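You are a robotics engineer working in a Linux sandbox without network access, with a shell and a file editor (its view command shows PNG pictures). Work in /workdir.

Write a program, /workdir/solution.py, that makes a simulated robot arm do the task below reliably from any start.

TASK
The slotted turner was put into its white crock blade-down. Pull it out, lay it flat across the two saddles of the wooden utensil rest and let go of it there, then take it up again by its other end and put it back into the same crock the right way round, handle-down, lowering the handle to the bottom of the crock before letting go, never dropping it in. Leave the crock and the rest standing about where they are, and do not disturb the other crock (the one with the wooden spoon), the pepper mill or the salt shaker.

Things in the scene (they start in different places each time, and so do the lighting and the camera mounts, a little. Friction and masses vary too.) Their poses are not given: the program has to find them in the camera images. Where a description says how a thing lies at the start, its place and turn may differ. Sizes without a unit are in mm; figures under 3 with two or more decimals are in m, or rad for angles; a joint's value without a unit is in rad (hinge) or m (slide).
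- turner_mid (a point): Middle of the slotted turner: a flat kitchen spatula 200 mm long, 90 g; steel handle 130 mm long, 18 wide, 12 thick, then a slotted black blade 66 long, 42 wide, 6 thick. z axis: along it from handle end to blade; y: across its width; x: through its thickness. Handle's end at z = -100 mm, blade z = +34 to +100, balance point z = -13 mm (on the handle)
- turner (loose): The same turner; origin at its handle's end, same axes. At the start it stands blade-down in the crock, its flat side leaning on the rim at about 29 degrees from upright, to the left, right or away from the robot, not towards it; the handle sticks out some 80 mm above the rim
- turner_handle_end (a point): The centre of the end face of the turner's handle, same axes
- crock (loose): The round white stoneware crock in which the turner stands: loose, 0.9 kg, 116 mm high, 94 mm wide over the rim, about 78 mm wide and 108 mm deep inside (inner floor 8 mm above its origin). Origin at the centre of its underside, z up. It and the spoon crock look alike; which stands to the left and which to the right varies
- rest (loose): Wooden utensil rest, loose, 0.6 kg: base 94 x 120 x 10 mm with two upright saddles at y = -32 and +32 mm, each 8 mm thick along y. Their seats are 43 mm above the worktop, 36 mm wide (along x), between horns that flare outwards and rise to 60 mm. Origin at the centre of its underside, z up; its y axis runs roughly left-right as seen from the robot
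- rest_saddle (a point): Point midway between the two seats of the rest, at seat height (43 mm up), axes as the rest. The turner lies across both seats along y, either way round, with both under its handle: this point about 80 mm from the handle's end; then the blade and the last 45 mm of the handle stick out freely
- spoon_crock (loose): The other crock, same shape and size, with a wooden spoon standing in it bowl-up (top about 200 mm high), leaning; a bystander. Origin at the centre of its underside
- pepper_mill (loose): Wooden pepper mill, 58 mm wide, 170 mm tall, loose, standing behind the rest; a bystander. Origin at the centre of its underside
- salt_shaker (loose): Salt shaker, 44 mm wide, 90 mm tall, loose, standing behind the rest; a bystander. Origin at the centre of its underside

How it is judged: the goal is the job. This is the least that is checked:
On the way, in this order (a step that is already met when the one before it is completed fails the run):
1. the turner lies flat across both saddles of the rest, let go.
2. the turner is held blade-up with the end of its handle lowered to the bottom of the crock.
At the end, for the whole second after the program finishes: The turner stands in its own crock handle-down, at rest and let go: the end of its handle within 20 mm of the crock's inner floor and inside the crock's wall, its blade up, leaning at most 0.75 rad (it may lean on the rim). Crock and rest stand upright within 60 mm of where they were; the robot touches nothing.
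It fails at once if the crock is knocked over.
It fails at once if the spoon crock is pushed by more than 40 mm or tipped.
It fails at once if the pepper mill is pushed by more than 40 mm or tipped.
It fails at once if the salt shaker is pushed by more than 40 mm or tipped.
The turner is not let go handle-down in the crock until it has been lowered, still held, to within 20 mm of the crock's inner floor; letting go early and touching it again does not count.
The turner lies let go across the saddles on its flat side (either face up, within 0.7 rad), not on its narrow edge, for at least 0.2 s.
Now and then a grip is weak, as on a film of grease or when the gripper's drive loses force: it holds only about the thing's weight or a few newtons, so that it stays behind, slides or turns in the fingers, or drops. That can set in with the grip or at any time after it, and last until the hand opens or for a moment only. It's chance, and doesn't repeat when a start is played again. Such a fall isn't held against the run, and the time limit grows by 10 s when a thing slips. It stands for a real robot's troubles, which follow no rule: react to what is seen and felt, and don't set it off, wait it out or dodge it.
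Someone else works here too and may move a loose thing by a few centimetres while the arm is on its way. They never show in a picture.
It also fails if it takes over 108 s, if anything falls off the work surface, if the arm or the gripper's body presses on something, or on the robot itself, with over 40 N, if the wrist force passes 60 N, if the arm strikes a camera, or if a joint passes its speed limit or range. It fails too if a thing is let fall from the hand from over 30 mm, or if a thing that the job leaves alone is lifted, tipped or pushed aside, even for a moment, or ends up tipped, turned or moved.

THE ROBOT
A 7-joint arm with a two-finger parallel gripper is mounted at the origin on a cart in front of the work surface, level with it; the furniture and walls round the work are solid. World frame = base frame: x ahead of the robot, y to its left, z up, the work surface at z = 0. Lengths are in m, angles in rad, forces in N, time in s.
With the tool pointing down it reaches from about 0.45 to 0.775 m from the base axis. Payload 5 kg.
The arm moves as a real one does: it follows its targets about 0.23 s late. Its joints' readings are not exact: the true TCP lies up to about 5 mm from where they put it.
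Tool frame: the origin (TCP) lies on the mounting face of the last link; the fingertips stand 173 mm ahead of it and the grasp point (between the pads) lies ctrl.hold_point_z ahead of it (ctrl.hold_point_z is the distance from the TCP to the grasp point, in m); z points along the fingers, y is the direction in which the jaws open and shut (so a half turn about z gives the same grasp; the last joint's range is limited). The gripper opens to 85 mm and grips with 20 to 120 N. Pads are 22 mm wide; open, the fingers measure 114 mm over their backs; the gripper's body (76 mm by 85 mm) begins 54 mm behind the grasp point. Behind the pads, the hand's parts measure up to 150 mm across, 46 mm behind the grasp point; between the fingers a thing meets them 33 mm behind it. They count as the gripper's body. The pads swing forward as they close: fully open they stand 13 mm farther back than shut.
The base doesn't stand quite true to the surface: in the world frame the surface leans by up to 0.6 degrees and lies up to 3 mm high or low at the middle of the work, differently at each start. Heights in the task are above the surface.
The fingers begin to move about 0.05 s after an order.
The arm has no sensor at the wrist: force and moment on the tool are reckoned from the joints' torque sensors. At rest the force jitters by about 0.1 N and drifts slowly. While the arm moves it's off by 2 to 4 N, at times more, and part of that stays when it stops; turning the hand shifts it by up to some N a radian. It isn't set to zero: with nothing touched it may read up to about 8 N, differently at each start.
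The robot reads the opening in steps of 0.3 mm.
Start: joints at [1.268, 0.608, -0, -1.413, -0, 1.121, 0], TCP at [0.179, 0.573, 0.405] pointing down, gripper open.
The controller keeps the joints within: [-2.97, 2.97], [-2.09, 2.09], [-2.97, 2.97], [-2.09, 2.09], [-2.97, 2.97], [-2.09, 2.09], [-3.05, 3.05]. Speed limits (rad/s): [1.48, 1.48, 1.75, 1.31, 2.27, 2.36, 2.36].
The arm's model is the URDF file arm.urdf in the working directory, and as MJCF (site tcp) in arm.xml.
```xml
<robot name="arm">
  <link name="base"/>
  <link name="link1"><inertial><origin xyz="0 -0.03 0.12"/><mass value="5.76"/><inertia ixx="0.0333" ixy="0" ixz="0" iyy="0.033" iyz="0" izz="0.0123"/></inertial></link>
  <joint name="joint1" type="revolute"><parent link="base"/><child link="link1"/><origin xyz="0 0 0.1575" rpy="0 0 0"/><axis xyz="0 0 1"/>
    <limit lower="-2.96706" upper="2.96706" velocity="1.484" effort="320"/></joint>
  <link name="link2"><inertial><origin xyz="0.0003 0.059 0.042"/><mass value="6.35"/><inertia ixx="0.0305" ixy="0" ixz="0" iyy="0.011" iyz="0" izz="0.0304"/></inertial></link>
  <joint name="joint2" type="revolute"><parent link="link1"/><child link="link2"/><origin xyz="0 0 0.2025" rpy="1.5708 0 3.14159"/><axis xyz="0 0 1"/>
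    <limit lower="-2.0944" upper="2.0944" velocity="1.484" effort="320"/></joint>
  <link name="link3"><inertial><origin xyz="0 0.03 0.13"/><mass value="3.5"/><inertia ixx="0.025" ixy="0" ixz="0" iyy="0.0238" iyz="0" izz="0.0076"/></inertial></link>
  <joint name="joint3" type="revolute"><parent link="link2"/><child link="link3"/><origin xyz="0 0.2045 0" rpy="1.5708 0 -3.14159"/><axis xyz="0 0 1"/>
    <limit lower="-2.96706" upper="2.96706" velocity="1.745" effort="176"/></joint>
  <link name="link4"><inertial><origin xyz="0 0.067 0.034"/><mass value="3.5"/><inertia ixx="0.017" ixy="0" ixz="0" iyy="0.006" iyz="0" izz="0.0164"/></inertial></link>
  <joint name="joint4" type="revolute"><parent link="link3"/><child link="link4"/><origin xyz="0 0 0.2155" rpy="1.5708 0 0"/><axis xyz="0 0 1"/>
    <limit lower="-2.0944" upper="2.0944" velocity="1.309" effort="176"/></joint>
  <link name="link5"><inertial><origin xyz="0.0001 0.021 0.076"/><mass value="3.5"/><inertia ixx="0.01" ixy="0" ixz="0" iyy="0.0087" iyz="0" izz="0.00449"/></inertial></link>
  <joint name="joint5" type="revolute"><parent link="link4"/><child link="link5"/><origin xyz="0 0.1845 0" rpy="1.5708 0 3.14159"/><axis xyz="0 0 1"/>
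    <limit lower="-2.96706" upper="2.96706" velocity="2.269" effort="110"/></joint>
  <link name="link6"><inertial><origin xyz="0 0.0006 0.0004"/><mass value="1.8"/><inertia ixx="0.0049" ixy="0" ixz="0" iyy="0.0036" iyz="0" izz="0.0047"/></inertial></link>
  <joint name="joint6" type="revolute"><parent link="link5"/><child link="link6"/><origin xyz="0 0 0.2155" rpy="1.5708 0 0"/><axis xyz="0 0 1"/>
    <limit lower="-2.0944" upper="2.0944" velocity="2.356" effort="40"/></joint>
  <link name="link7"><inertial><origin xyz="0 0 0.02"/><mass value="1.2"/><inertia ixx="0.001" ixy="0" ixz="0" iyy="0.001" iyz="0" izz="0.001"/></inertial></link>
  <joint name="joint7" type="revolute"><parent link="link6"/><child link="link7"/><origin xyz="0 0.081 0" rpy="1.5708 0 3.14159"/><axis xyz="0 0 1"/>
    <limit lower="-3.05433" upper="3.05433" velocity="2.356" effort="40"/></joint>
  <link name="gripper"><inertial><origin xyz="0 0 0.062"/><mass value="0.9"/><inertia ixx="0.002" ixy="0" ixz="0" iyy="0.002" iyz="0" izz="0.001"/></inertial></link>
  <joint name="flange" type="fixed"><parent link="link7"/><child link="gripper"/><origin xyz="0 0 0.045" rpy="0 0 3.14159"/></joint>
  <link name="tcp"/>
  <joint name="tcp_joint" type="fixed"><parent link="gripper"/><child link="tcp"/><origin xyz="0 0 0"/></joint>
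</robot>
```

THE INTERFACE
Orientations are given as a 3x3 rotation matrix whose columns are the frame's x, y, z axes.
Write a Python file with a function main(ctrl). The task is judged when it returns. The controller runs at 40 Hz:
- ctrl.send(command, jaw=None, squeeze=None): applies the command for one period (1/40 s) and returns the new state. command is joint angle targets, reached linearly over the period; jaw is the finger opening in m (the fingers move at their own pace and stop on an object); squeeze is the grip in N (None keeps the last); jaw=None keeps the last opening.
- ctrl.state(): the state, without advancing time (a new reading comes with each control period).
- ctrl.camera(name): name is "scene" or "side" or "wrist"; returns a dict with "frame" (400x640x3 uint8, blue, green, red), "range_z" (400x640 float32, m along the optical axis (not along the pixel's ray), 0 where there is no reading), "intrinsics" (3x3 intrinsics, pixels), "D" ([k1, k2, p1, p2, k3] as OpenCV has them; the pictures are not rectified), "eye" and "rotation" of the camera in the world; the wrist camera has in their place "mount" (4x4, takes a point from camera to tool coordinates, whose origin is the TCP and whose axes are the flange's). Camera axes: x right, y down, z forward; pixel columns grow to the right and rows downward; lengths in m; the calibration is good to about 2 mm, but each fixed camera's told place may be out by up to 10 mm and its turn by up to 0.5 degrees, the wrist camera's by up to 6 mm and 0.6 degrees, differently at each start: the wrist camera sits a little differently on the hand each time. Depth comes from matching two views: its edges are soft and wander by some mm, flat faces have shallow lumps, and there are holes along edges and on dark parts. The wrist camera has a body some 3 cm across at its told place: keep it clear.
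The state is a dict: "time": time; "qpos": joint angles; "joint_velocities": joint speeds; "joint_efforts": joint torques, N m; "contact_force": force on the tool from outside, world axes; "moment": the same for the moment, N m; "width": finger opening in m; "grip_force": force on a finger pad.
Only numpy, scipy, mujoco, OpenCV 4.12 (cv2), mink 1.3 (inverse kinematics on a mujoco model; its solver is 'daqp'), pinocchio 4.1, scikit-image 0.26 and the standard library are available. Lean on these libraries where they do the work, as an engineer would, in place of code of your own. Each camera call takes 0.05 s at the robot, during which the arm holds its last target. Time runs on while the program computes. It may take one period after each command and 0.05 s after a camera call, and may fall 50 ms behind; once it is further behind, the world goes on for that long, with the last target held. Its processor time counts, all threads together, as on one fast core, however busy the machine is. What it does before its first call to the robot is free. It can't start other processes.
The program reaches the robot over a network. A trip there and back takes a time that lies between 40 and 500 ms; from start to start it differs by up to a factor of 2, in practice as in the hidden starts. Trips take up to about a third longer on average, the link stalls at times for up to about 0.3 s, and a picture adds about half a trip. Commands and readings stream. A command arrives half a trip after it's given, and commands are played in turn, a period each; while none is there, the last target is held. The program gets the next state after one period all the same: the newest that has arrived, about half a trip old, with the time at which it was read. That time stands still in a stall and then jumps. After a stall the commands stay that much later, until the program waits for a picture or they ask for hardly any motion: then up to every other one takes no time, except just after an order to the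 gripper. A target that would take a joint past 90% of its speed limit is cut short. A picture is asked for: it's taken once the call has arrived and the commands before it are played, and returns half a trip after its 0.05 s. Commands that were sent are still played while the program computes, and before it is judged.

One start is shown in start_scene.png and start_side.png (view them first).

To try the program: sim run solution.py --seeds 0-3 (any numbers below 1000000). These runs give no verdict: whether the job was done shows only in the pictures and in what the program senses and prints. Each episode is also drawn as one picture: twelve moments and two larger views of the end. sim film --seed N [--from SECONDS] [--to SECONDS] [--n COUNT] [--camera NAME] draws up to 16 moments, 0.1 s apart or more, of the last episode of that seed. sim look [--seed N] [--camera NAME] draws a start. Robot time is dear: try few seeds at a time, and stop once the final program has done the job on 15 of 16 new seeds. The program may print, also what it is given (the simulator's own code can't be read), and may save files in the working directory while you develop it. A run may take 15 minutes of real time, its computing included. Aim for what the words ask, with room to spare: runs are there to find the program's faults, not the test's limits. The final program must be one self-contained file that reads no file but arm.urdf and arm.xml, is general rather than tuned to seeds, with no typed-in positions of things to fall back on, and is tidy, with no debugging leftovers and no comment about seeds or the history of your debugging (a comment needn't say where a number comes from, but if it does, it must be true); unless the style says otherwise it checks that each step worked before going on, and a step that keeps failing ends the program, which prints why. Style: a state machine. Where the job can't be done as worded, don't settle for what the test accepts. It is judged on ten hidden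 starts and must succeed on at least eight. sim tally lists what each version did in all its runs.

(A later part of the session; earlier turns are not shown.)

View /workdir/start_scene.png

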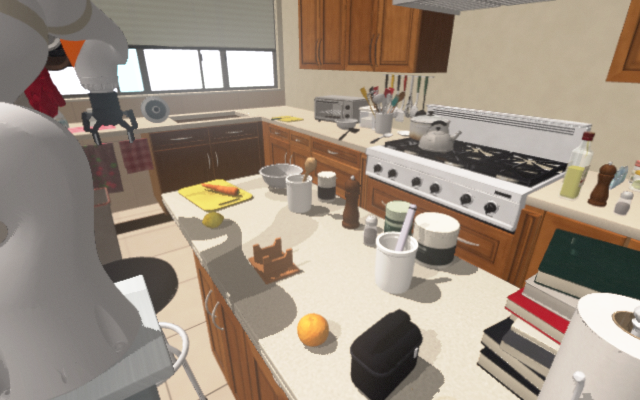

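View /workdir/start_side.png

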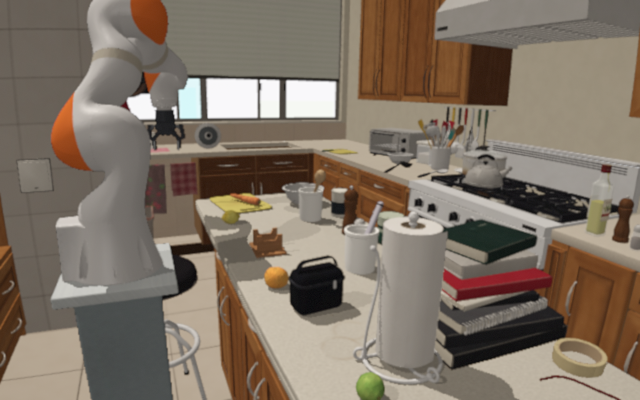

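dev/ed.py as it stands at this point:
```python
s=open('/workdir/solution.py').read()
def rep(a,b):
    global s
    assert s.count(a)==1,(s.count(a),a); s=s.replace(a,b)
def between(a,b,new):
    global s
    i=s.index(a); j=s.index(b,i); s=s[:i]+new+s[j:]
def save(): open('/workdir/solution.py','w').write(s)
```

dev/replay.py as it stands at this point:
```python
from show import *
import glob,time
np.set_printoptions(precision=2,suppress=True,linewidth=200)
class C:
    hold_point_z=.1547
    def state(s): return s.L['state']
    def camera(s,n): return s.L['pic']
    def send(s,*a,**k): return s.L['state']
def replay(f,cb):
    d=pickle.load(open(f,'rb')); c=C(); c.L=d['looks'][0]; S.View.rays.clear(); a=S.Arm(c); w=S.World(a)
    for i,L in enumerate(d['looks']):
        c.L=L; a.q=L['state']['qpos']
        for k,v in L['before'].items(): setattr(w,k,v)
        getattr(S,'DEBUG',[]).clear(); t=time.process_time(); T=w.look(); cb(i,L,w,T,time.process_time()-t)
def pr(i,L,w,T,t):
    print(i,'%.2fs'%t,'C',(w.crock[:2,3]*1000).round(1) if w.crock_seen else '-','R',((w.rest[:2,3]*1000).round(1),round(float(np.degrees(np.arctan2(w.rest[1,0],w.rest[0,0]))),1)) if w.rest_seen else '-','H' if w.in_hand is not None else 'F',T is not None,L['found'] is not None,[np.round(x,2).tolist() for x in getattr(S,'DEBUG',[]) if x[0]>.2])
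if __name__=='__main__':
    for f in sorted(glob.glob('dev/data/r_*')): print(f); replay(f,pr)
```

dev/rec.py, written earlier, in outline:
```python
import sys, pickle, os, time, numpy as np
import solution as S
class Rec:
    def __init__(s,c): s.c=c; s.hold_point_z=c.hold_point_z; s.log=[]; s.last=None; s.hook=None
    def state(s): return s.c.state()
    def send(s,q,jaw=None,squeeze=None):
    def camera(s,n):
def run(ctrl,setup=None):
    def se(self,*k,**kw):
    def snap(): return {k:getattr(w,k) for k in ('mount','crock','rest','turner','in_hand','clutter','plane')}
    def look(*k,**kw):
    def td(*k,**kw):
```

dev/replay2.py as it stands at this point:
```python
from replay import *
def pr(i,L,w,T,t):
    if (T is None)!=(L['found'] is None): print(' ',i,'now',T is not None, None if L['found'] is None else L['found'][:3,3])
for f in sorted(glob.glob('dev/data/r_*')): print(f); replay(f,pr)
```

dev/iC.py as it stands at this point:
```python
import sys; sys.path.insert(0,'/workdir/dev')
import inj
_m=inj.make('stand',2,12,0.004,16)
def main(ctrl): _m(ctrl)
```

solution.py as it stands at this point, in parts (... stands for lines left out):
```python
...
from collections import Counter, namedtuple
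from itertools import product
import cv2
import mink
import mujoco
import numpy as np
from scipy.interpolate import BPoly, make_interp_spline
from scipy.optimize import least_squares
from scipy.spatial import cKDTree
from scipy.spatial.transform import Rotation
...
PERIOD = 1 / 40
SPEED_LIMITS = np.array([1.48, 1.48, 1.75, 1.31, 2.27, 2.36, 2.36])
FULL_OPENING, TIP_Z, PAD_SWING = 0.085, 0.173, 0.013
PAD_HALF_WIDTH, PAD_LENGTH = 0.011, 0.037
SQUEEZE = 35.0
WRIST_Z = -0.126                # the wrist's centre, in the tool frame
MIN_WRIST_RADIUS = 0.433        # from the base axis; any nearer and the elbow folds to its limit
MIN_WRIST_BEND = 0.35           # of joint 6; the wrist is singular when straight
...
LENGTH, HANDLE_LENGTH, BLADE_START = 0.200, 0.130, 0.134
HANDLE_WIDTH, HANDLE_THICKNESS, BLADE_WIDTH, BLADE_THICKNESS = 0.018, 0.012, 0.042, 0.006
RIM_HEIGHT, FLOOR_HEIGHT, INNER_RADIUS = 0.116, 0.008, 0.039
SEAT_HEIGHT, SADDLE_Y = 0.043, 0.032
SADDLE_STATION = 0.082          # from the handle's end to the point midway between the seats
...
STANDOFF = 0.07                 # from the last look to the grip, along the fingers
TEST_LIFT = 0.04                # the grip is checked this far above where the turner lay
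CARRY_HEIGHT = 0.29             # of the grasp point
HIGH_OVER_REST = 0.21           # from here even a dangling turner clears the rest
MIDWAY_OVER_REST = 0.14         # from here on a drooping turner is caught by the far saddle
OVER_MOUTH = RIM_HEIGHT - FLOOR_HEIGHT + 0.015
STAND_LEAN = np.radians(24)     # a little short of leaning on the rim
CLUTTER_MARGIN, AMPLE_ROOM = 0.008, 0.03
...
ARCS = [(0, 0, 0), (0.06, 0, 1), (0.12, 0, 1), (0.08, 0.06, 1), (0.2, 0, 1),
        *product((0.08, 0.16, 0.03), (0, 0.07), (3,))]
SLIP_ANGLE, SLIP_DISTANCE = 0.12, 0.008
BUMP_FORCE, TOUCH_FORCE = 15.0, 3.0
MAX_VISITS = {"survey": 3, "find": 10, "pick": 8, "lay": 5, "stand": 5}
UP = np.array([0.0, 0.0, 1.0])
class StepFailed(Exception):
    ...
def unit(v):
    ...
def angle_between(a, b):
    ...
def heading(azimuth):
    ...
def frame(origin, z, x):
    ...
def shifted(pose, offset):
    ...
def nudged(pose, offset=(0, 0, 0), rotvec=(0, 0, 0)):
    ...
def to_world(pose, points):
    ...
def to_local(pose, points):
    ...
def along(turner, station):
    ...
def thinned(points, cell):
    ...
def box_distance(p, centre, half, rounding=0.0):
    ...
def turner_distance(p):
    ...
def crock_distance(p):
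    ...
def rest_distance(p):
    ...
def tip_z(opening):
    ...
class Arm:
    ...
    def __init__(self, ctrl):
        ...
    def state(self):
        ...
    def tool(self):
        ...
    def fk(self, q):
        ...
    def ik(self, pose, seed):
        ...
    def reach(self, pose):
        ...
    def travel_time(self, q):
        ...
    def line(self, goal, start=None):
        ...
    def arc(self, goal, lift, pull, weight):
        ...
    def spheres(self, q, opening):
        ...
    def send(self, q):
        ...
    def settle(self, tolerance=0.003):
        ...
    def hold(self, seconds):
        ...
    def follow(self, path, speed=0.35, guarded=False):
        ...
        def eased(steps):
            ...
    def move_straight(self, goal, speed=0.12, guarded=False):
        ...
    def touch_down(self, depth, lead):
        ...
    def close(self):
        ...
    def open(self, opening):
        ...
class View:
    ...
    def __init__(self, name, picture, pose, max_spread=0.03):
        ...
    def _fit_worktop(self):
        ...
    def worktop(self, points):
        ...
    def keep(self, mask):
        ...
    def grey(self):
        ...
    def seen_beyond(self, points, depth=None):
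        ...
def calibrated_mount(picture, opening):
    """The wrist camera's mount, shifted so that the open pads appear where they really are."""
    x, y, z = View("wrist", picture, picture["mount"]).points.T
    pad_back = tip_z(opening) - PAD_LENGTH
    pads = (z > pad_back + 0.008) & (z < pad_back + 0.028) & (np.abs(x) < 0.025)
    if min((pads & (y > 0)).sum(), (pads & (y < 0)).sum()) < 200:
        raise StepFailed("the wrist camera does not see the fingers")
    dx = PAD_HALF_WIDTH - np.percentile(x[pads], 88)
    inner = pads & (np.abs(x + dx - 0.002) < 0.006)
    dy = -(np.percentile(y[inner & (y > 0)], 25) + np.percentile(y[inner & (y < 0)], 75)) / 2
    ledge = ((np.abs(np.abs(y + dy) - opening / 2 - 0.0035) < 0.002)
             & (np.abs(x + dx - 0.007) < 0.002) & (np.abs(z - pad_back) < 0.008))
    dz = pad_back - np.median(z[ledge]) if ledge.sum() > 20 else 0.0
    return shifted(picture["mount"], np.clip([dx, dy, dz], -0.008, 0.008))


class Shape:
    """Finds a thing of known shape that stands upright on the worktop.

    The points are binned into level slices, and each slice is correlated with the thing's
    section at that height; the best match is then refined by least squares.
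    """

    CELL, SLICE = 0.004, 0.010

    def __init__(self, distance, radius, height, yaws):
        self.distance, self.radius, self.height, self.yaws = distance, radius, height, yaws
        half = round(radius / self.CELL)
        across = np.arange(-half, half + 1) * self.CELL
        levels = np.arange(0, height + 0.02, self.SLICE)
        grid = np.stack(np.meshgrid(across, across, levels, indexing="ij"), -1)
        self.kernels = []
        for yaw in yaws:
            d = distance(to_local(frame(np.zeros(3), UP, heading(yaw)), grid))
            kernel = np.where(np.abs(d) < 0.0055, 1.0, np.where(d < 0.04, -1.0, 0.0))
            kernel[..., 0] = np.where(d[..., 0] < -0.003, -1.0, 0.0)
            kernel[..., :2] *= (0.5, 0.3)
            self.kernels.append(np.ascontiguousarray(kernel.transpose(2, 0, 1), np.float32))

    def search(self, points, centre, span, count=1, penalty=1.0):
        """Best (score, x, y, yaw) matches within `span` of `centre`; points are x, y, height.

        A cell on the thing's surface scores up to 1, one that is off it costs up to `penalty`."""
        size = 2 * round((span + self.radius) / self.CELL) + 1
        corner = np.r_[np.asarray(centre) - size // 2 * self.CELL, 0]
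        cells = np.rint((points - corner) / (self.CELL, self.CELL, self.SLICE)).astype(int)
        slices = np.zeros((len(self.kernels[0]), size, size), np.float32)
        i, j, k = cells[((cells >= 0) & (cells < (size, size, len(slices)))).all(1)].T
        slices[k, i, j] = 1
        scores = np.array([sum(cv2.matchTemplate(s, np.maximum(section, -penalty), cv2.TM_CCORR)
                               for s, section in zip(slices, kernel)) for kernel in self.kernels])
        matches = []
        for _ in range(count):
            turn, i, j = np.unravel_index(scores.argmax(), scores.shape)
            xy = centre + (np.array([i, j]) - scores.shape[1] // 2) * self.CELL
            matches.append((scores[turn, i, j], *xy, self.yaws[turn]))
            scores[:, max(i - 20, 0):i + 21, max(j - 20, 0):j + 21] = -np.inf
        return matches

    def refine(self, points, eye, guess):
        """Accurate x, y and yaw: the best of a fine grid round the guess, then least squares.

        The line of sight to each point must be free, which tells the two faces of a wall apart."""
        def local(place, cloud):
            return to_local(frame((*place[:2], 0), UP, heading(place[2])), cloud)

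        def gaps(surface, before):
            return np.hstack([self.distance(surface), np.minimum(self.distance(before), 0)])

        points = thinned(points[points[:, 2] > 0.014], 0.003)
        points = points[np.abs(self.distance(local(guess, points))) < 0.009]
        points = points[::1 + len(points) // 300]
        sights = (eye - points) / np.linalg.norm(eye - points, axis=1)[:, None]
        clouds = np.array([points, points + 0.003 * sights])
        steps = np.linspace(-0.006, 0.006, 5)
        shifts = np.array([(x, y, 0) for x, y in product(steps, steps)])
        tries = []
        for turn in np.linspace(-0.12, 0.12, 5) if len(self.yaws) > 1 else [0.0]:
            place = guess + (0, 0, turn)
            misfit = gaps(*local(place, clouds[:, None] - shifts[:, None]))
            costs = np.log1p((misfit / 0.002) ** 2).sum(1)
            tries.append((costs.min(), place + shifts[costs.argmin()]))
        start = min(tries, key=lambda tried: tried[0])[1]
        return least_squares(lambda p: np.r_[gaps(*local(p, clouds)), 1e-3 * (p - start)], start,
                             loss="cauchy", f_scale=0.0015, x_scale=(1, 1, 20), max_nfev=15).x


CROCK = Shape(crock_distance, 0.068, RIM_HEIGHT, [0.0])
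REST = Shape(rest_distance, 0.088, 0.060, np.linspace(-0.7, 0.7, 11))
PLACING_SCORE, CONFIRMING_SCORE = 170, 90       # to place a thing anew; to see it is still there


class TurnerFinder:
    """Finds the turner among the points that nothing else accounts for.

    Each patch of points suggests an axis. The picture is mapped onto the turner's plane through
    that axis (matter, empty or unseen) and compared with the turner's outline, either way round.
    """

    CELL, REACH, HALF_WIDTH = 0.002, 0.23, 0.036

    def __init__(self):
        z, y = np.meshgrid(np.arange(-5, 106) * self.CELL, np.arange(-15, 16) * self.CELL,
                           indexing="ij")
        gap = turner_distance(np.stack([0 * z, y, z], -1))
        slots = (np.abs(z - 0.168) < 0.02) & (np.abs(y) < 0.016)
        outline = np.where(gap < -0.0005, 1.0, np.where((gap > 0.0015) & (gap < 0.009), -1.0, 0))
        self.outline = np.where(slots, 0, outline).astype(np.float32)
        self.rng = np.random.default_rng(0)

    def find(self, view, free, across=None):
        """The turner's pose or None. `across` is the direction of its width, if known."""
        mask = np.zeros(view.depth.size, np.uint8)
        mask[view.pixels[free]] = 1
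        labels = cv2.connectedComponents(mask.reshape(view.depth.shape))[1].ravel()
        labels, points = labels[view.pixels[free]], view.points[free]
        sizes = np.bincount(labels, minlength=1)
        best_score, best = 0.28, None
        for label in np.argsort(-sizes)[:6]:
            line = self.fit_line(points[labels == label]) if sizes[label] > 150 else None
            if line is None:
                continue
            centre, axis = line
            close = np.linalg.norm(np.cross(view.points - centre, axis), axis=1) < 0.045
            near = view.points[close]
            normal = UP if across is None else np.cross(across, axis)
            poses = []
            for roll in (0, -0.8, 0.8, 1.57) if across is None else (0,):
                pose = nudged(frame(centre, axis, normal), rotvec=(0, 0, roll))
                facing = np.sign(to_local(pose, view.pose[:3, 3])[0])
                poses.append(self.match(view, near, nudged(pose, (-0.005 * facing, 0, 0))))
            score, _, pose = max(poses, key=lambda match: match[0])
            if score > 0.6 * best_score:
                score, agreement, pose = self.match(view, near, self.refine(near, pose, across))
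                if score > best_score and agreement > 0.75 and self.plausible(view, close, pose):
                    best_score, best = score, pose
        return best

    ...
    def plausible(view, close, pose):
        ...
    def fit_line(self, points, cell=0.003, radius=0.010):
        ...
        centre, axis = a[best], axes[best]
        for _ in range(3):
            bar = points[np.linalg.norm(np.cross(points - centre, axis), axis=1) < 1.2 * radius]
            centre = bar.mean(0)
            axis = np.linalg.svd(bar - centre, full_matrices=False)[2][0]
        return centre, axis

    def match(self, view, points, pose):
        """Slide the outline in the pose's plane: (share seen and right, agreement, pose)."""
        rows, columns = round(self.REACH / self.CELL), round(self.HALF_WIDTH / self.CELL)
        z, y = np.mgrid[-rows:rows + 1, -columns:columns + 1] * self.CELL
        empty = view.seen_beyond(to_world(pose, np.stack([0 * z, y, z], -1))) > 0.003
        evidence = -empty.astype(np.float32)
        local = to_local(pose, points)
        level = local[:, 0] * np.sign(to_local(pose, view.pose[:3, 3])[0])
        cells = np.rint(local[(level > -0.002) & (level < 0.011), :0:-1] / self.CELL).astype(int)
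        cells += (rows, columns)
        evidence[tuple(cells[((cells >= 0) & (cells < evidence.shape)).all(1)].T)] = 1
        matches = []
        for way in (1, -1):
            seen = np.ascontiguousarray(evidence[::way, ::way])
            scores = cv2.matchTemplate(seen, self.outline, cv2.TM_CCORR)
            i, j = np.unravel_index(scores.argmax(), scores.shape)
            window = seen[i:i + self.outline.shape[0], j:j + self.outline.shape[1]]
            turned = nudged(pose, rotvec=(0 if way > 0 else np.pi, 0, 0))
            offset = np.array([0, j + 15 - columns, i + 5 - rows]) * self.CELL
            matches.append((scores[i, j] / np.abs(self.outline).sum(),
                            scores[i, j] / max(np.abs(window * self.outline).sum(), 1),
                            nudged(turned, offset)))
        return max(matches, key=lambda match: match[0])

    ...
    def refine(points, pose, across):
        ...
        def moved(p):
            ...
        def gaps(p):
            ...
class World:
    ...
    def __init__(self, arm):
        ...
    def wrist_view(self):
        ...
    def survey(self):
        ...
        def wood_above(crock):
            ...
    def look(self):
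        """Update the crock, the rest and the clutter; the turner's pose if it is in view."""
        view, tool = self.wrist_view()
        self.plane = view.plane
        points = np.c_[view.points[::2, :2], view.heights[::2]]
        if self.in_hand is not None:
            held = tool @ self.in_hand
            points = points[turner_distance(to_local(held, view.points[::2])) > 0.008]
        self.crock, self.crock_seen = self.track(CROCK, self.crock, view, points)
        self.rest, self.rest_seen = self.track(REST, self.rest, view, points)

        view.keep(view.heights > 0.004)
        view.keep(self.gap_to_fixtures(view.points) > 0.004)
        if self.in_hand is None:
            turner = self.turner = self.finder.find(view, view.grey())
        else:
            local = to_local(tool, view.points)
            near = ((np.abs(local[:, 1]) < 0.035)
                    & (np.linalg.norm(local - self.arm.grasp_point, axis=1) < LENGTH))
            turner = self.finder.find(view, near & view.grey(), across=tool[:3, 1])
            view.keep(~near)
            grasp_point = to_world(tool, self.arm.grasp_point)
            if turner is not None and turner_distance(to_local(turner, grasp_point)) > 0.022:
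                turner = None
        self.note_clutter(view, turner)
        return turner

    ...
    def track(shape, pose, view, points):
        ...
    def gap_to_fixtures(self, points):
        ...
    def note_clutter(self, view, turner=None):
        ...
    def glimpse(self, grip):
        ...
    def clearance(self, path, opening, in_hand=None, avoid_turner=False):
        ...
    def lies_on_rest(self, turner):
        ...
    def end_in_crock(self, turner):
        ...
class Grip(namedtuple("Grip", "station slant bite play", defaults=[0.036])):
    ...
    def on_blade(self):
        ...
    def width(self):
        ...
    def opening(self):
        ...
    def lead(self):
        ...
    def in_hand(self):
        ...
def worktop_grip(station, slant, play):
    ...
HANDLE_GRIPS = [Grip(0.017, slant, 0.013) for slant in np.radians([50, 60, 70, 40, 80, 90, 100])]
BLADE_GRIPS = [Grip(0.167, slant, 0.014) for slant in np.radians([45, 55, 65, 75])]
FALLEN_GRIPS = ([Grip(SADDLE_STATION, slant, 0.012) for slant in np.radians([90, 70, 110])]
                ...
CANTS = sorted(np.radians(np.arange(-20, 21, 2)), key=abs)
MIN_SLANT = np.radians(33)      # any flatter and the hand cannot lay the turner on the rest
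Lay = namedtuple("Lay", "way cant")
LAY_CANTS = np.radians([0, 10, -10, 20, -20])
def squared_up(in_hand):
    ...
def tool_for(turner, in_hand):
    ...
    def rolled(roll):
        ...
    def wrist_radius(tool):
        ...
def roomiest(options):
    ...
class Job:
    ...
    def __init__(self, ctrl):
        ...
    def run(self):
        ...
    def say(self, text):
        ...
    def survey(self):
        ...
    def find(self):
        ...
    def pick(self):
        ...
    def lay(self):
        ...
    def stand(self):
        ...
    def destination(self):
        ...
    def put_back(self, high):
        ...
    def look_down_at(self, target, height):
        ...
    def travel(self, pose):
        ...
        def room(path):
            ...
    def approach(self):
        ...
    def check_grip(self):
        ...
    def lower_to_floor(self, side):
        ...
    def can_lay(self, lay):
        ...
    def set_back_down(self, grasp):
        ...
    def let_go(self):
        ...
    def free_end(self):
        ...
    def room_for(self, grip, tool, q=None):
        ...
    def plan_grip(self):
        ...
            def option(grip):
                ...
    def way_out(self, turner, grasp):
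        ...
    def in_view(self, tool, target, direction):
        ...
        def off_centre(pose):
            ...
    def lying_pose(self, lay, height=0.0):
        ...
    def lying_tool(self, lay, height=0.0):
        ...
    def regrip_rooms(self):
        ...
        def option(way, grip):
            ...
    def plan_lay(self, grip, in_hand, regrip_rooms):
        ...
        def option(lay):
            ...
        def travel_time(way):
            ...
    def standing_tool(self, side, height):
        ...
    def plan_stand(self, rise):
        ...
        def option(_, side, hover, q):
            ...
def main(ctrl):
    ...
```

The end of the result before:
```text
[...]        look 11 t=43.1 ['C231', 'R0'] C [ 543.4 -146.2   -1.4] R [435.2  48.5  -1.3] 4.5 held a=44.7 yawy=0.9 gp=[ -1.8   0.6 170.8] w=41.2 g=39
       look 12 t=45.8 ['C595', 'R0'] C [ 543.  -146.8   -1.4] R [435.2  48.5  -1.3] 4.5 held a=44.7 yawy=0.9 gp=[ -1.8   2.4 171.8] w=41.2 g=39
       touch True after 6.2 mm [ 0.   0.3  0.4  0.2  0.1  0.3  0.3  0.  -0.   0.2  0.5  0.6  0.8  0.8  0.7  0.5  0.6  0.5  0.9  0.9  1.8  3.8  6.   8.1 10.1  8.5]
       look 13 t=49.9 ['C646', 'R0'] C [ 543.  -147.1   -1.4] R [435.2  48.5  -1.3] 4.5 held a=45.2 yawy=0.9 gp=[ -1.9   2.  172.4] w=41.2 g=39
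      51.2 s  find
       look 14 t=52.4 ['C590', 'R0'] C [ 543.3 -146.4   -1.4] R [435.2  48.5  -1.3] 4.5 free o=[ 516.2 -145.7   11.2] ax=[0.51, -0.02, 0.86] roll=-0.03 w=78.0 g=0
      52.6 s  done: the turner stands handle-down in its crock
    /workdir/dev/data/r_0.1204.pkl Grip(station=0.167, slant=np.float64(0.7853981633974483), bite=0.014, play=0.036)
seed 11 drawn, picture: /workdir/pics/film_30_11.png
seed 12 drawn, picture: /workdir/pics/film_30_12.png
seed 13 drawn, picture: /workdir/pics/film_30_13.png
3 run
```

```bash
cd /workdir; python - <<'E'
import sys; sys.path.insert(0,'dev')
from ed import *
rep('''    def find(self, view, free, across=None):
        """The turner's pose or None. `across` is the direction of its width, if known."""
''','''    def find(self, view, free, expected, across=None):
        """The turner's pose or None.

        `expected` is roughly where the blade should point, which decides the way round when
        little but the handle is in view; `across` is the direction of its width, if known."""
''')
rep("poses.append(self.match(view, near, nudged(pose, (-0.005 * facing, 0, 0))))","pose = nudged(pose, (-0.005 * facing, 0, 0))\n                poses.append(self.match(view, near, pose, expected))")
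rep("                score, agreement, pose = self.match(view, near, self.refine(near, pose, across))\n","                pose = self.refine(near, pose, across)\n                score, agreement, pose = self.match(view, near, pose, expected)\n")
rep("def match(self, view, points, pose):","def match(self, view, points, pose, expected):")
rep("        return max(matches, key=lambda match: match[0])\n","        return max(matches, key=lambda match: match[0] + 0.12 * (match[2][:3, 2] @ expected > 0))\n")
rep("            turner = self.turner = self.finder.find(view, view.grey())\n","""            expected = np.zeros(3) if self.turner is None else self.turner[:3, 2]
            turner = self.turner = self.finder.find(view, view.grey(), expected)
""")
rep("            turner = self.finder.find(view, near & view.grey(), across=tool[:3, 1])\n","""            # The free end stays on the same side of the hand, however the turner may swing.
            outward = np.array([0.5, 0, 0.87])
            expected = tool[:3, :3] @ outward * (self.in_hand[:3, 2] @ outward)
            turner = self.finder.find(view, near & view.grey(), expected, across=tool[:3, 1])
""")
save()
E
cat > dev/replay2.py <<'E'
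from replay import *
from multiprocessing import Pool
def one(f):
    def pr(i,L,w,T,t):
        F=L['found']
        if (T is None)!=(F is None) or T is not None and np.abs(T-F)[:3,2:].max()>.04: print(f,i,None if T is None else T[:3,2:].T, None if F is None else F[:3,2:].T)
    replay(f,pr)
with Pool(4) as p: p.map(one,sorted(glob.glob('dev/data/r_*')))
E
OMP_NUM_THREADS=1 python dev/replay2.py; sim run dev/iC.py --seeds 9
cat > dev/iS.py <<'E'
import sys; sys.path.insert(0,'/workdir/dev')
import rec
rec.S.HANDLE_GRIPS[:]=rec.S.HANDLE_GRIPS[:-3:-1]+rec.S.HANDLE_GRIPS[:-2]
rec.S.LAY_CANTS=rec.S.LAY_CANTS[[3,4,0]]
def main(ctrl): rec.run(ctrl)
E
sim run dev/iS.py --seeds 2
```

```text
dev/data/r_0.1051.pkl 14 [[-0.25 -0.97  0.  ]
 [ 0.47  0.11  0.09]] [[-0.2  -0.98 -0.  ]
 [ 0.47  0.11  0.09]]
dev/data/r_0.1124.pkl 5 [[-0.13 -0.99 -0.  ]
 [ 0.49  0.14  0.19]] [[ 0.13  0.99  0.  ]
 [ 0.46 -0.01  0.19]]
seed 9: stopped at 104.81 s: the program stopped with an error, or used up its computing time (104.81 s, 7.55 s of it while the program computed)
  peaks (forces smoothed over 0.04 s; joint_speed as a share of its limit): {'wrist_N': 8.24, 'joint_speed': 0.71}
  printed:
    Traceback (most recent call last):
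      File "/workdir/dev/iC.py", line 4, in main
        def main(ctrl): _m(ctrl)
                        ~~^^^^^^
      File "/workdir/dev/inj.py", line 29, in <lambda>
        return lambda ctrl: rec.run(ctrl,setup)
                            ~~~~~~~^^^^^^^^^^^^
      File "/workdir/dev/rec.py", line 44, in run
        print(name,job.grip); pickle.dump(dict(looks=looks,log=r.log,scene=[p for p in r.pics if p[0]=='scene'],first=r.pics[0]),open(name,'wb'))
                              ~~~~~~~~~~~^^^^^^^^^^^^^^^^^^^^^^^^^^^^^^^^^^^^^^^^^^^^^^^^^^^^^^^^^^^^^^^^^^^^^^^^^^^^^^^^^^^^^^^^^^^^^^^^^^^^^^^^
    OSError: [Errno 27] File too large
       0.0 s  survey
       look 0 t=4.0 ['R319'] C None R [480.6  66.5  -2.9] -6.5 None w=85.1 g=0
       look 1 t=6.2 ['C477', 'R228'] C [ 595.3 -236.2   -1.6] R [478.5  64.1  -2.9] -7.2 free o=[ 640.6 -181.2  183.8] ax=[-0.31, -0.37, -0.87] roll=-0.03 w=85.1 g=0
       6.4 s  pick
       look 2 t=8.9 ['C362', 'R18'] C [ 590.5 -239.3   -0.8] R [478.5  64.1  -2.9] -7.2 free o=[ 642.1 -182.3  185.9] ax=[-0.34, -0.37, -0.87] roll=0.05 w=53.9 g=0
       look 3 t=12.9 ['C80', 'R32'] C [ 590.5 -239.3   -0.8] R [478.5  64.1  -2.9] -7.2 held a=62.4 yawy=0.2 gp=[-5.   0.2  8.1] w=17.6 g=22
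      13.1 s  slip: turned 8 degrees, slid 7 mm
      15.0 s  pick failed: the turner slipped in the fingers
      15.0 s  find
       look 4 t=16.1 ['C278', 'R216'] C [ 590.9 -239.2   -0.9] R [478.6  62.4  -3.4] -7.6 free o=[ 645.2 -180.4  193.5] ax=[-0.33, -0.36, -0.87] roll=-0.07 w=53.9 g=0
      16.4 s  pick
       look 5 t=18.2 ['C290', 'R0'] C [ 590.  -239.3   -0.9] R [478.6  62.4  -3.4] -7.6 free o=[ 644.4 -179.8  193.2] ax=[-0.35, -0.36, -0.87] roll=0.06 w=53.9 g=0
       look 6 t=22.4 ['C34', 'R46'] C [ 590.  -239.3   -0.9] R [478.6  62.4  -3.4] -7.6 held a=69.3 yawy=0.5 gp=[-5.5 -1.6  2.6] w=17.3 g=35
      22.5 s  slip: turned 1 degrees, slid 13 mm
      24.8 s  pick failed: the turner slipped in the fingers
      24.8 s  find
       look 7 t=25.9 ['C285', 'R217'] C [ 590.9 -239.2   -1. ] R [478.   62.6  -3.5] -7.6 free o=[ 645.9 -182.6  191.8] ax=[-0.34, -0.36, -0.87] roll=-0.06 w=53.9 g=0
      26.2 s  pick
       look 8 t=28.1 ['C310', 'R0'] C [ 589.9 -239.3   -0.9] R [478.   62.6  -3.5] -7.6 free o=[ 644.8 -182.   191. ] ax=[-0.35, -0.35, -0.87] roll=0.05 w=53.9 g=0
       look 9 t=32.2 ['C45', 'R12'] C [ 589.9 -239.3   -0.9] R [478.   62.6  -3.5] -7.6 held a=69.6 yawy=0.9 gp=[-5.5 -1.3  6.3] w=17.3 g=36
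      32.3 s  slip: turned 0 degrees, slid 9 mm
      34.7 s  pick failed: the turner slipped in the fingers
      34.7 s  find
       look 10 t=35.7 ['C330', 'R184'] C [ 590.7 -239.3   -1. ] R [477.6  62.8  -3.5] -8.1 free o=[ 645.8 -183.8  189.8] ax=[-0.35, -0.35, -0.87] roll=-0.06 w=53.9 g=0
      36.1 s  pick
       look 11 t=37.9 ['C332', 'R0'] C [ 589.9 -239.4   -1. ] R [477.6  62.8  -3.5] -8.1 free o=[ 646.  -182.9  191.2] ax=[-0.35, -0.36, -0.87] roll=-0.07 w=53.9 g=0
       look 12 t=42.0 ['C46'] C [ 589.9 -239.4   -1. ] R [477.6  62.8  -3.5] -8.1 held a=69.7 yawy=0.4 gp=[-5.1 -0.9  6.2] w=17.3 g=35
      42.0 s  slip: turned 0 degrees, slid 9 mm
      44.4 s  pick failed: the turner slipped in the fingers
      44.4 s  find
       look 13 t=45.5 ['C324', 'R0'] C [ 589.9 -239.4   -0.8] R [477.6  62.8  -3.5] -8.1 free o=[ 643.7 -181.9  189.6] ax=[-0.35, -0.36, -0.87] roll=0.05 w=53.9 g=0
      45.7 s  pick
       look 14 t=47.6 ['C316', 'R152'] C [ 590.8 -239.1   -0.9] R [477.6  62.8  -3.5] -8.1 free o=[ 645.2 -182.1  190.1] ax=[-0.34, -0.37, -0.87] roll=-0.06 w=53.9 g=0
       look 15 t=51.8 ['C47', 'R0'] C [ 590.8 -239.1   -0.9] R [477.6  62.8  -3.5] -8.1 held a=69.9 yawy=0.2 gp=[-4.7 -0.7  7.7] w=17.3 g=35
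      52.4 s  lay
       look 16 t=55.2 ['R358'] C [ 590.8 -239.1   -0.9] R [474.5  64.6  -2.1] -7.8 held a=69.8 yawy=0.0 gp=[-4.8 -0.6  6.7] w=17.3 g=35
       look 17 t=56.9 ['R268'] C [ 590.8 -239.1   -0.9] R [474.7  64.9  -2.3] -7.9 held a=69.7 yawy=0.0 gp=[-4.7 -0.5  6.2] w=17.3 g=35
       look 18 t=58.7 ['R264'] C [ 590.8 -239.1   -0.9] R [475.4  65.   -2.3] -8.0 held a=69.8 yawy=0.5 gp=[-4.9 -1.   5.3] w=17.3 g=35
       touch True after 6.0 mm [0.  0.5 0.5 0.3 0.5 0.4 0.5 0.9 0.9 1.  0.7 0.5 0.6 0.4 0.6 0.6 0.5 0.5 0.6 0.5 0.8 0.5 0.6 0.9 1.2 1.7 2.7 3.8 4.9 5.9 6.9 5.9]
      64.5 s  find
       look 19 t=65.5 ['R272'] C [ 590.8 -239.1   -0.9] R [474.7  65.2  -2.1] -8.0 free o=[485.9 151.1  45.7] ax=[-0.14, -0.99, 0.02] roll=0.09 w=53.9 g=0
      65.7 s  pick
       look 20 t=71.8 ['R222'] C [ 590.8 -239.1   -0.9] R [478.5  65.8  -0.3] -7.8 free o=[488.  145.7  48.7] ax=[-0.13, -0.99, -0.0] roll=-0.00 w=78.0 g=0
       look 21 t=75.7 ['R213'] C [ 590.8 -239.1   -0.9] R [478.2  65.7  -0.7] -7.9 held a=45.0 yawy=-0.7 gp=[  2.7  -0.2 170.4] w=41.2 g=40
      76.8 s  stand
       look 22 t=79.0 ['C432'] C [ 589.  -231.4   -1.8] R [478.2  65.7  -0.7] -7.9 held a=45.0 yawy=0.7 gp=[ -2.5   0.5 171.7] w=41.2 g=40
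       look 23 t=80.8 ['C216'] C [ 589.1 -232.6   -1.5] R [478.2  65.7  -0.7] -7.9 held a=45.0 yawy=1.4 gp=[ -2.5   1.8 170.4] w=41.2 g=40
       INJECT at 81.175
       look 24 t=83.4 ['C604'] C [ 587.9 -231.9   -1.7] R [478.2  65.7  -0.7] -7.9 held a=51.8 yawy=6.6 gp=[-23.2  11.8 184.9] w=0.0 g=0
      84.9 s  stand failed: the turner fell out of the fingers
      84.9 s  find
       look 25 t=86.0 ['C556'] C [ 590.1 -235.3   -1.8] R [478.2  65.7  -0.7] -7.9 free o=[ 601.1 -209.7    9.3] ax=[-0.16, -0.47, 0.87] roll=-0.07 w=78.0 g=0
      86.2 s  pick
       look 26 t=88.1 ['C551'] C [ 591.6 -234.6   -1.8] R [478.2  65.7  -0.7] -7.9 free o=[ 602.4 -208.4   10.2] ax=[-0.18, -0.49, 0.85] roll=0.02 w=78.0 g=0
       look 27 t=91.9 ['C539'] C [ 592.2 -234.8   -1.3] R [478.2  65.7  -0.7] -7.9 held a=45.0 yawy=1.5 gp=[  2.7  -1.7 169. ] w=41.2 g=38
      92.6 s  stand
       look 28 t=94.1 ['C446'] C [ 591.4 -232.8   -2.2] R [478.2  65.7  -0.7] -7.9 held a=45.0 yawy=-0.3 gp=[  2.6   0.  170.4] w=41.2 g=38
       look 29 t=95.8 ['C243'] C [ 591.3 -234.2   -1.7] R [478.2  65.7  -0.7] -7.9 held a=45.0 yawy=1.8 gp=[  2.6  -1.8 170.2] w=41.2 g=38
       look 30 t=98.3 ['C609'] C [ 591.1 -234.8   -1.9] R [478.2  65.7  -0.7] -7.9 held a=44.9 yawy=0.6 gp=[  2.6   0.2 170.7] w=41.2 g=38
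       touch True after 5.9 mm [ 0.   0.3  0.4  0.7  0.7  0.8  0.6  0.3  0.7  0.7  0.8  1.1  0.7  0.6  0.4  0.1  0.1  0.4  2.   3.9  5.8  8.  10.   6.6]
       look 31 t=102.1 ['C654'] C [ 591.  -235.    -1.7] R [478.2  65.7  -0.7] -7.9 held a=45.3 yawy=0.4 gp=[  2.6   0.5 169.9] w=41.2 g=38
     103.4 s  find
       look 32 t=104.5 ['C603'] C [ 591.6 -233.9   -2.1] R [478.2  65.7  -0.7] -7.9 free o=[ 591.2 -207.4    9.2] ax=[0.01, -0.5, 0.87] roll=0.11 w=78.0 g=0
     104.7 s  done: the turner stands handle-down in its crock
    /workdir/dev/data/r_0.1124.pkl Grip(station=0.167, slant=np.float64(0.7853981633974483), bite=0.014, play=0.036)
seed 9 drawn, picture: /workdir/pics/film_31_9.png
1 run
seed 2: ran (49.08 s, 2.86 s of it while the program computed)
  peaks (forces smoothed over 0.04 s; joint_speed as a share of its limit): {'wrist_N': 8.24, 'joint_speed': 0.71}
  printed:
       0.0 s  survey
       look 0 t=3.7 ['R327'] C None R [502.8  12.   -2.4] 25.0 None w=85.1 g=0
       look 1 t=5.6 ['C445', 'R147'] C [617.5 269.1  -0.4] R [502.8  12.   -3.2] 25.0 free o=[631.4 196.8 184.6] ax=[-0.11, 0.48, -0.87] roll=0.00 w=85.1 g=0
       5.8 s  pick
       look 2 t=7.8 ['C321', 'R329'] C [613.9 267.4  -1.8] R [500.5  10.8  -3.6] 24.9 free o=[633.8 186.7 196.9] ax=[-0.13, 0.48, -0.87] roll=-0.08 w=53.9 g=0
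       look 3 t=9.6 ['C198', 'R293'] C [613.8 267.8  -1.8] R [500.8  10.9  -4. ] 24.7 free o=[631.9 192.3 186.4] ax=[-0.13, 0.49, -0.87] roll=-0.08 w=53.9 g=0
       look 4 t=13.3 ['R193'] C [613.8 267.8  -1.8] R [500.9  11.3  -3.5] 24.6 held a=99.9 yawy=-0.0 gp=[-5.5 -0.6 16.5] w=17.6 g=36
      13.9 s  lay
       look 5 t=16.1 ['R288'] C [613.8 267.8  -1.8] R [501.2  14.3  -2.5] 24.5 held a=99.7 yawy=0.3 gp=[-5.6 -0.8 14.9] w=17.6 g=36
       look 6 t=17.5 ['R192'] C [613.8 267.8  -1.8] R [500.9  13.5  -2.6] 24.4 held a=99.6 yawy=0.2 gp=[-5.4 -0.9 16.2] w=17.6 g=36
       look 7 t=19.2 ['R184'] C [613.8 267.8  -1.8] R [500.4  12.4  -2.8] 24.6 held a=99.6 yawy=-0.1 gp=[-5.4 -0.6 15.6] w=17.6 g=36
       touch True after 6.3 mm [0.  0.1 0.3 0.1 0.3 0.2 0.2 0.2 0.3 0.3 0.4 0.5 0.6 0.4 0.6 0.2 0.6 0.8 0.7 0.9 0.9 1.1 1.7 1.9 2.5 3.8 5.8 7.7 6.8 5. ]
      24.6 s  find
       look 8 t=25.5 ['R230'] C [613.8 267.8  -1.8] R [501.   12.9  -2.6] 24.3 free o=[538.3 -67.   45.3] ax=[-0.41, 0.91, 0.01] roll=0.07 w=53.9 g=0
      25.7 s  pick
       look 9 t=30.7 ['R260'] C [613.8 267.8  -1.8] R [498.4  10.9  -3.9] 24.4 free o=[528.6 -59.9  44. ] ax=[-0.39, 0.92, 0.01] roll=-0.02 w=78.0 g=0
       look 10 t=34.3 ['R245'] C [613.8 267.8  -1.8] R [498.4  10.7  -3.6] 24.3 held a=44.8 yawy=1.2 gp=[  2.1  -1.8 170.1] w=41.2 g=40
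      35.4 s  stand
       look 11 t=37.5 ['C427'] C [614.9 266.9   0.2] R [498.4  10.7  -3.6] 24.3 held a=45.0 yawy=0.1 gp=[ -1.7   1.1 173. ] w=41.2 g=39
       look 12 t=39.1 ['C243'] C [615.1 267.1  -0.1] R [498.4  10.7  -3.6] 24.3 held a=44.9 yawy=1.4 gp=[ -1.7   2.2 170.4] w=41.2 g=39
       look 13 t=41.6 ['C618'] C [615.1 265.7  -0.4] R [498.4  10.7  -3.6] 24.3 held a=45.0 yawy=0.1 gp=[ -1.8  -0.4 172.9] w=41.2 g=39
       touch True after 7.7 mm [ 0.   0.8  0.7  0.6  0.6  0.5  0.5 -0.  -0.1  0.1  0.4  0.3  0.4  0.8  0.5  0.  -0.3 -0.4 -0.3 -0.1  2.3  4.4  6.7  9.1  6.5  3.1]
       look 14 t=45.4 ['C641'] C [615.2 265.7  -0.2] R [498.4  10.7  -3.6] 24.3 held a=45.4 yawy=0.4 gp=[ -1.8   0.2 170.4] w=41.2 g=40
      46.6 s  find
       look 15 t=47.5 ['C600'] C [615.  266.3   0.2] R [498.4  10.7  -3.6] 24.3 free o=[600.5 243.7  10.6] ax=[0.25, 0.43, 0.87] roll=-0.02 w=78.0 g=0
      47.7 s  done: the turner stands handle-down in its crock
    /workdir/dev/data/r_0.1082.pkl Grip(station=0.167, slant=np.float64(0.7853981633974483), bite=0.014, play=0.036)
seed 2 drawn, picture: /workdir/pics/film_32_2.png
1 run
```

```bash
cd /workdir; rm -f dev/data/r_0.1124.pkl; sed -i "s/pickle.dump(dict(looks=looks,/pickle.dump(dict(looks=looks[:22],/" dev/rec.py; cat > dev/a5.py <<'E'
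from replay import *
ev=[]; om=cv2.matchTemplate
def mt(a,b,m):
    if b.shape==(111,31): ev.append(a.copy())
    return om(a,b,m)
cv2.matchTemplate=mt
ims=[]; rows=[]
def pr(i,L,w,T,t):
    if i in (2,3,4):
        ims.append(overlay(L,T,L['after'])); print(i,T[:3,3])
        F=w.finder; view=V[0]; ev.clear(); near=view.points
        F.match(view,near,S.nudged(T,(0,0,.1)),T[:3,2]); e=ev[0]
        im=np.zeros(e.shape+(3,),np.uint8)+80; im[e>0]=255; im[e<0]=0; im[115-50,:,2]=255; im[115-50,:,:2]=0
        rows.append(cv2.resize(im.transpose(1,0,2),(1920,307),interpolation=0))
    ev.clear()
V=[None]; of=S.TurnerFinder.find
def f(self,view,*a,**k):
    import copy; V[0]=copy.copy(view); return of(self,view,*a,**k)
S.TurnerFinder.find=f
replay('dev/data/r_0.1082.pkl',pr)
cv2.imwrite('dev/t.png',np.vstack([np.hstack(ims)]+rows))
E
python dev/a5.py
```

View /workdir/dev/t.png

```text
2 [0.63 0.19 0.2 ]
3 [0.63 0.19 0.19]
4 [0.63 0.19 0.22]
```

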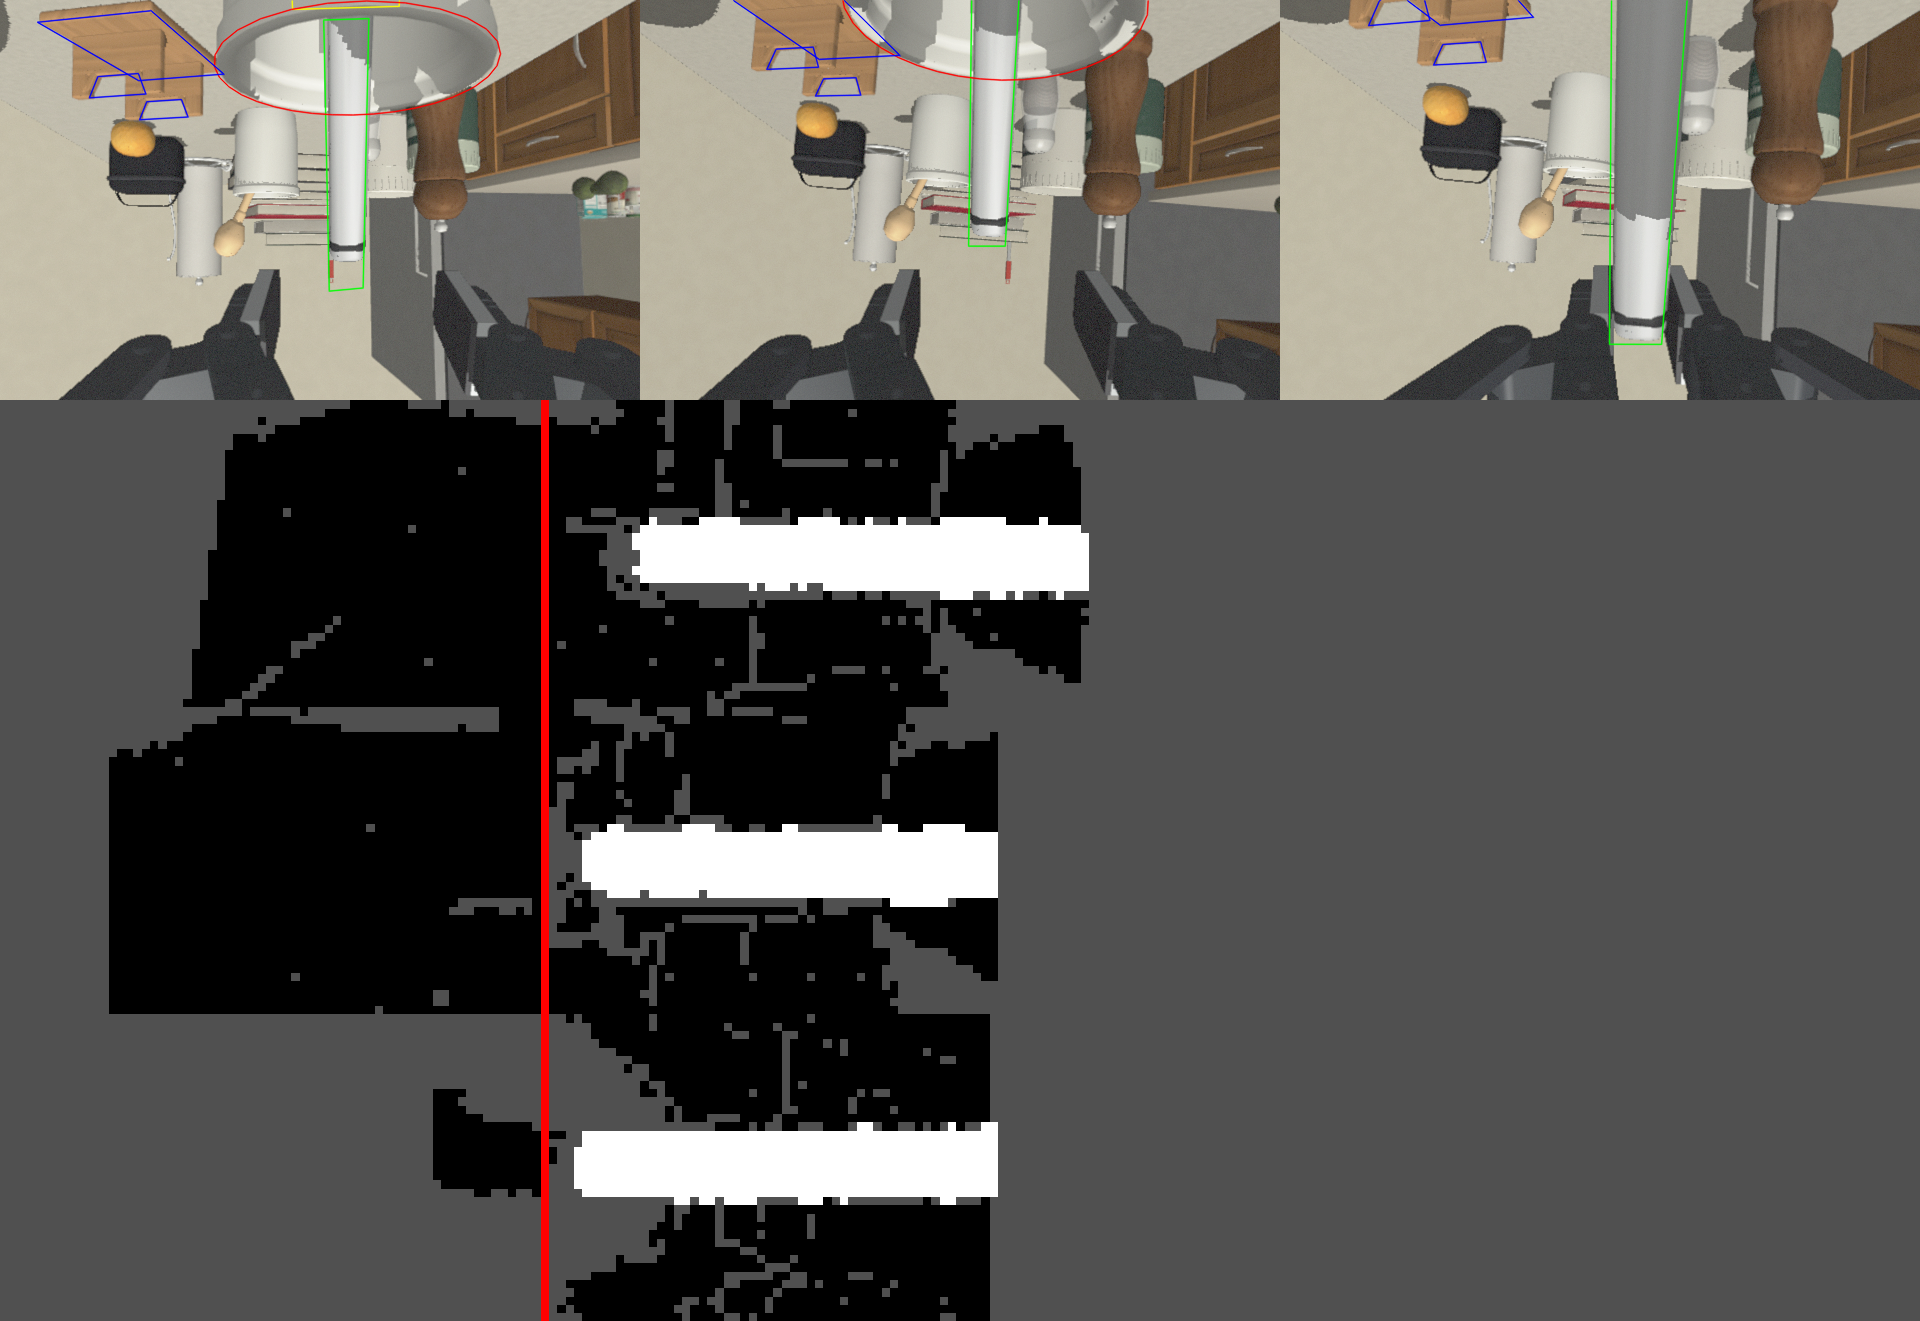

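```bash
cd /workdir; python - <<'E'
import sys; sys.path.insert(0,'dev')
from ed import *
between("            scores = cv2.matchTemplate(seen","        return max(matches, key=lambda match: match[0] + 0.12",'''            # Empty space round the outline is no reason to move it, so it has no say in placing.
            fits = (cv2.matchTemplate(np.maximum(seen, 0), self.outline, cv2.TM_CCORR)
                    + cv2.matchTemplate(np.minimum(seen, 0), self.inside, cv2.TM_CCORR))
            i, j = np.unravel_index(cv2.GaussianBlur(fits, (3, 3), 0).argmax(), fits.shape)
            votes = seen[i:i + self.outline.shape[0], j:j + self.outline.shape[1]] * self.outline
            turned = nudged(pose, rotvec=(0 if way > 0 else np.pi, 0, 0))
            offset = self.CELL * np.array([0, j + self.SIDE - columns, i + self.END - rows])
            matches.append((votes.sum() / np.abs(self.outline).sum(),
                            votes.sum() / max(np.abs(votes).sum(), 1), nudged(turned, offset)))
''')
between("    CELL, REACH, HALF_WIDTH","        gap = turner_distance(np.stack([0",'''    CELL, REACH, HALF_WIDTH = 0.002, 0.23, 0.036
    END, SIDE = 5, 15       # the outline's picture: cells beyond each end, and beside the axis

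    def __init__(self):
        length = round(LENGTH / self.CELL)
        z, y = np.mgrid[-self.END:length + self.END + 1, -self.SIDE:self.SIDE + 1] * self.CELL
''')
rep("        self.rng = np.random","        self.inside = np.maximum(self.outline, 0)\n        self.rng = np.random")
save()
E
cat > dev/replay2.py <<'E'
from replay import *
from multiprocessing import Pool
def one(f):
    out=[]
    def pr(i,L,w,T,t):
        F=L['found']
        if (T is None)!=(F is None): out.append('%d:LOST/NEW'%i)
        elif T is not None: out.append('%d:%.0f%s'%(i,S.to_local(F,T[:3,3])[2]*1000,'' if S.angle_between(T[:3,2],F[:3,2])<.04 else '(%.0fdeg)'%np.degrees(S.angle_between(T[:3,2],F[:3,2]))))
    replay(f,pr); print(f,' '.join(out))
with Pool(4) as p: p.map(one,sorted(glob.glob('dev/data/r_*')))
E
OMP_NUM_THREADS=1 python dev/replay2.py; python dev/a5.py
```

```text
dev/data/r_0.1042.pkl 1:0 2:2 3:0 4:0 5:0 6:2 7:0 8:0 9:2 10:2 11:2 12:0 13:0 15:0
dev/data/r_0.1082.pkl 1:-0 2:20 3:8 4:4 5:2 6:4 7:4 8:12 9:0 10:0 11:2 12:0 13:2 14:-0 15:0
dev/data/r_0.1051.pkl 1:0 2:0 3:0 4:-0 10:2 11:0 12:-0 13:0 14:2(3deg) 15:1 16:-0 17:-0 18:1 20:2 21:0 22:-0 23:2 24:2 25:3 26:1 27:-2
dev/data/r_0.1273.pkl 1:0 2:0 3:2 4:0 5:2 6:0 7:0 8:0 9:0 10:0 11:0 12:2 13:0 14:0
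dev/data/r_0.0996.pkl 1:-0 2:0 3:0 4:0 5:-0 6:0 7:2 8:0 9:0 10:0 11:0 12:0 13:0 14:0
dev/data/r_0.1204.pkl 1:0 2:0 3:0 4:2 5:0 6:0 7:0 8:0 9:0 10:0 11:0 12:2 13:2 14:-2
dev/data/r_0.1290.pkl 1:0 2:0 3:0 5:0 6:0 7:2 8:2 9:2 10:0 11:0 12:0 13:0 14:2 15:2 16:2 17:0
dev/data/r_0.0977.pkl 1:0 2:0 3:0 11:-0 12:-0 13:0 14:1 15:-0 16:2 17:0 18:0 19:0 20:2 21:0 22:0 23:0
dev/data/r_0.1239.pkl 1:2 2:2 3:0 4:0 5:0 6:2 7:0 8:0 11:0 12:0 13:0 14:0 15:2 16:2 17:0 18:0 19:0 20:0 21:0 22:0 23:LOST/NEW 24:0 25:0 26:0
2 [0.63 0.2  0.18]
3 [0.63 0.2  0.18]
4 [0.63 0.19 0.22]
```

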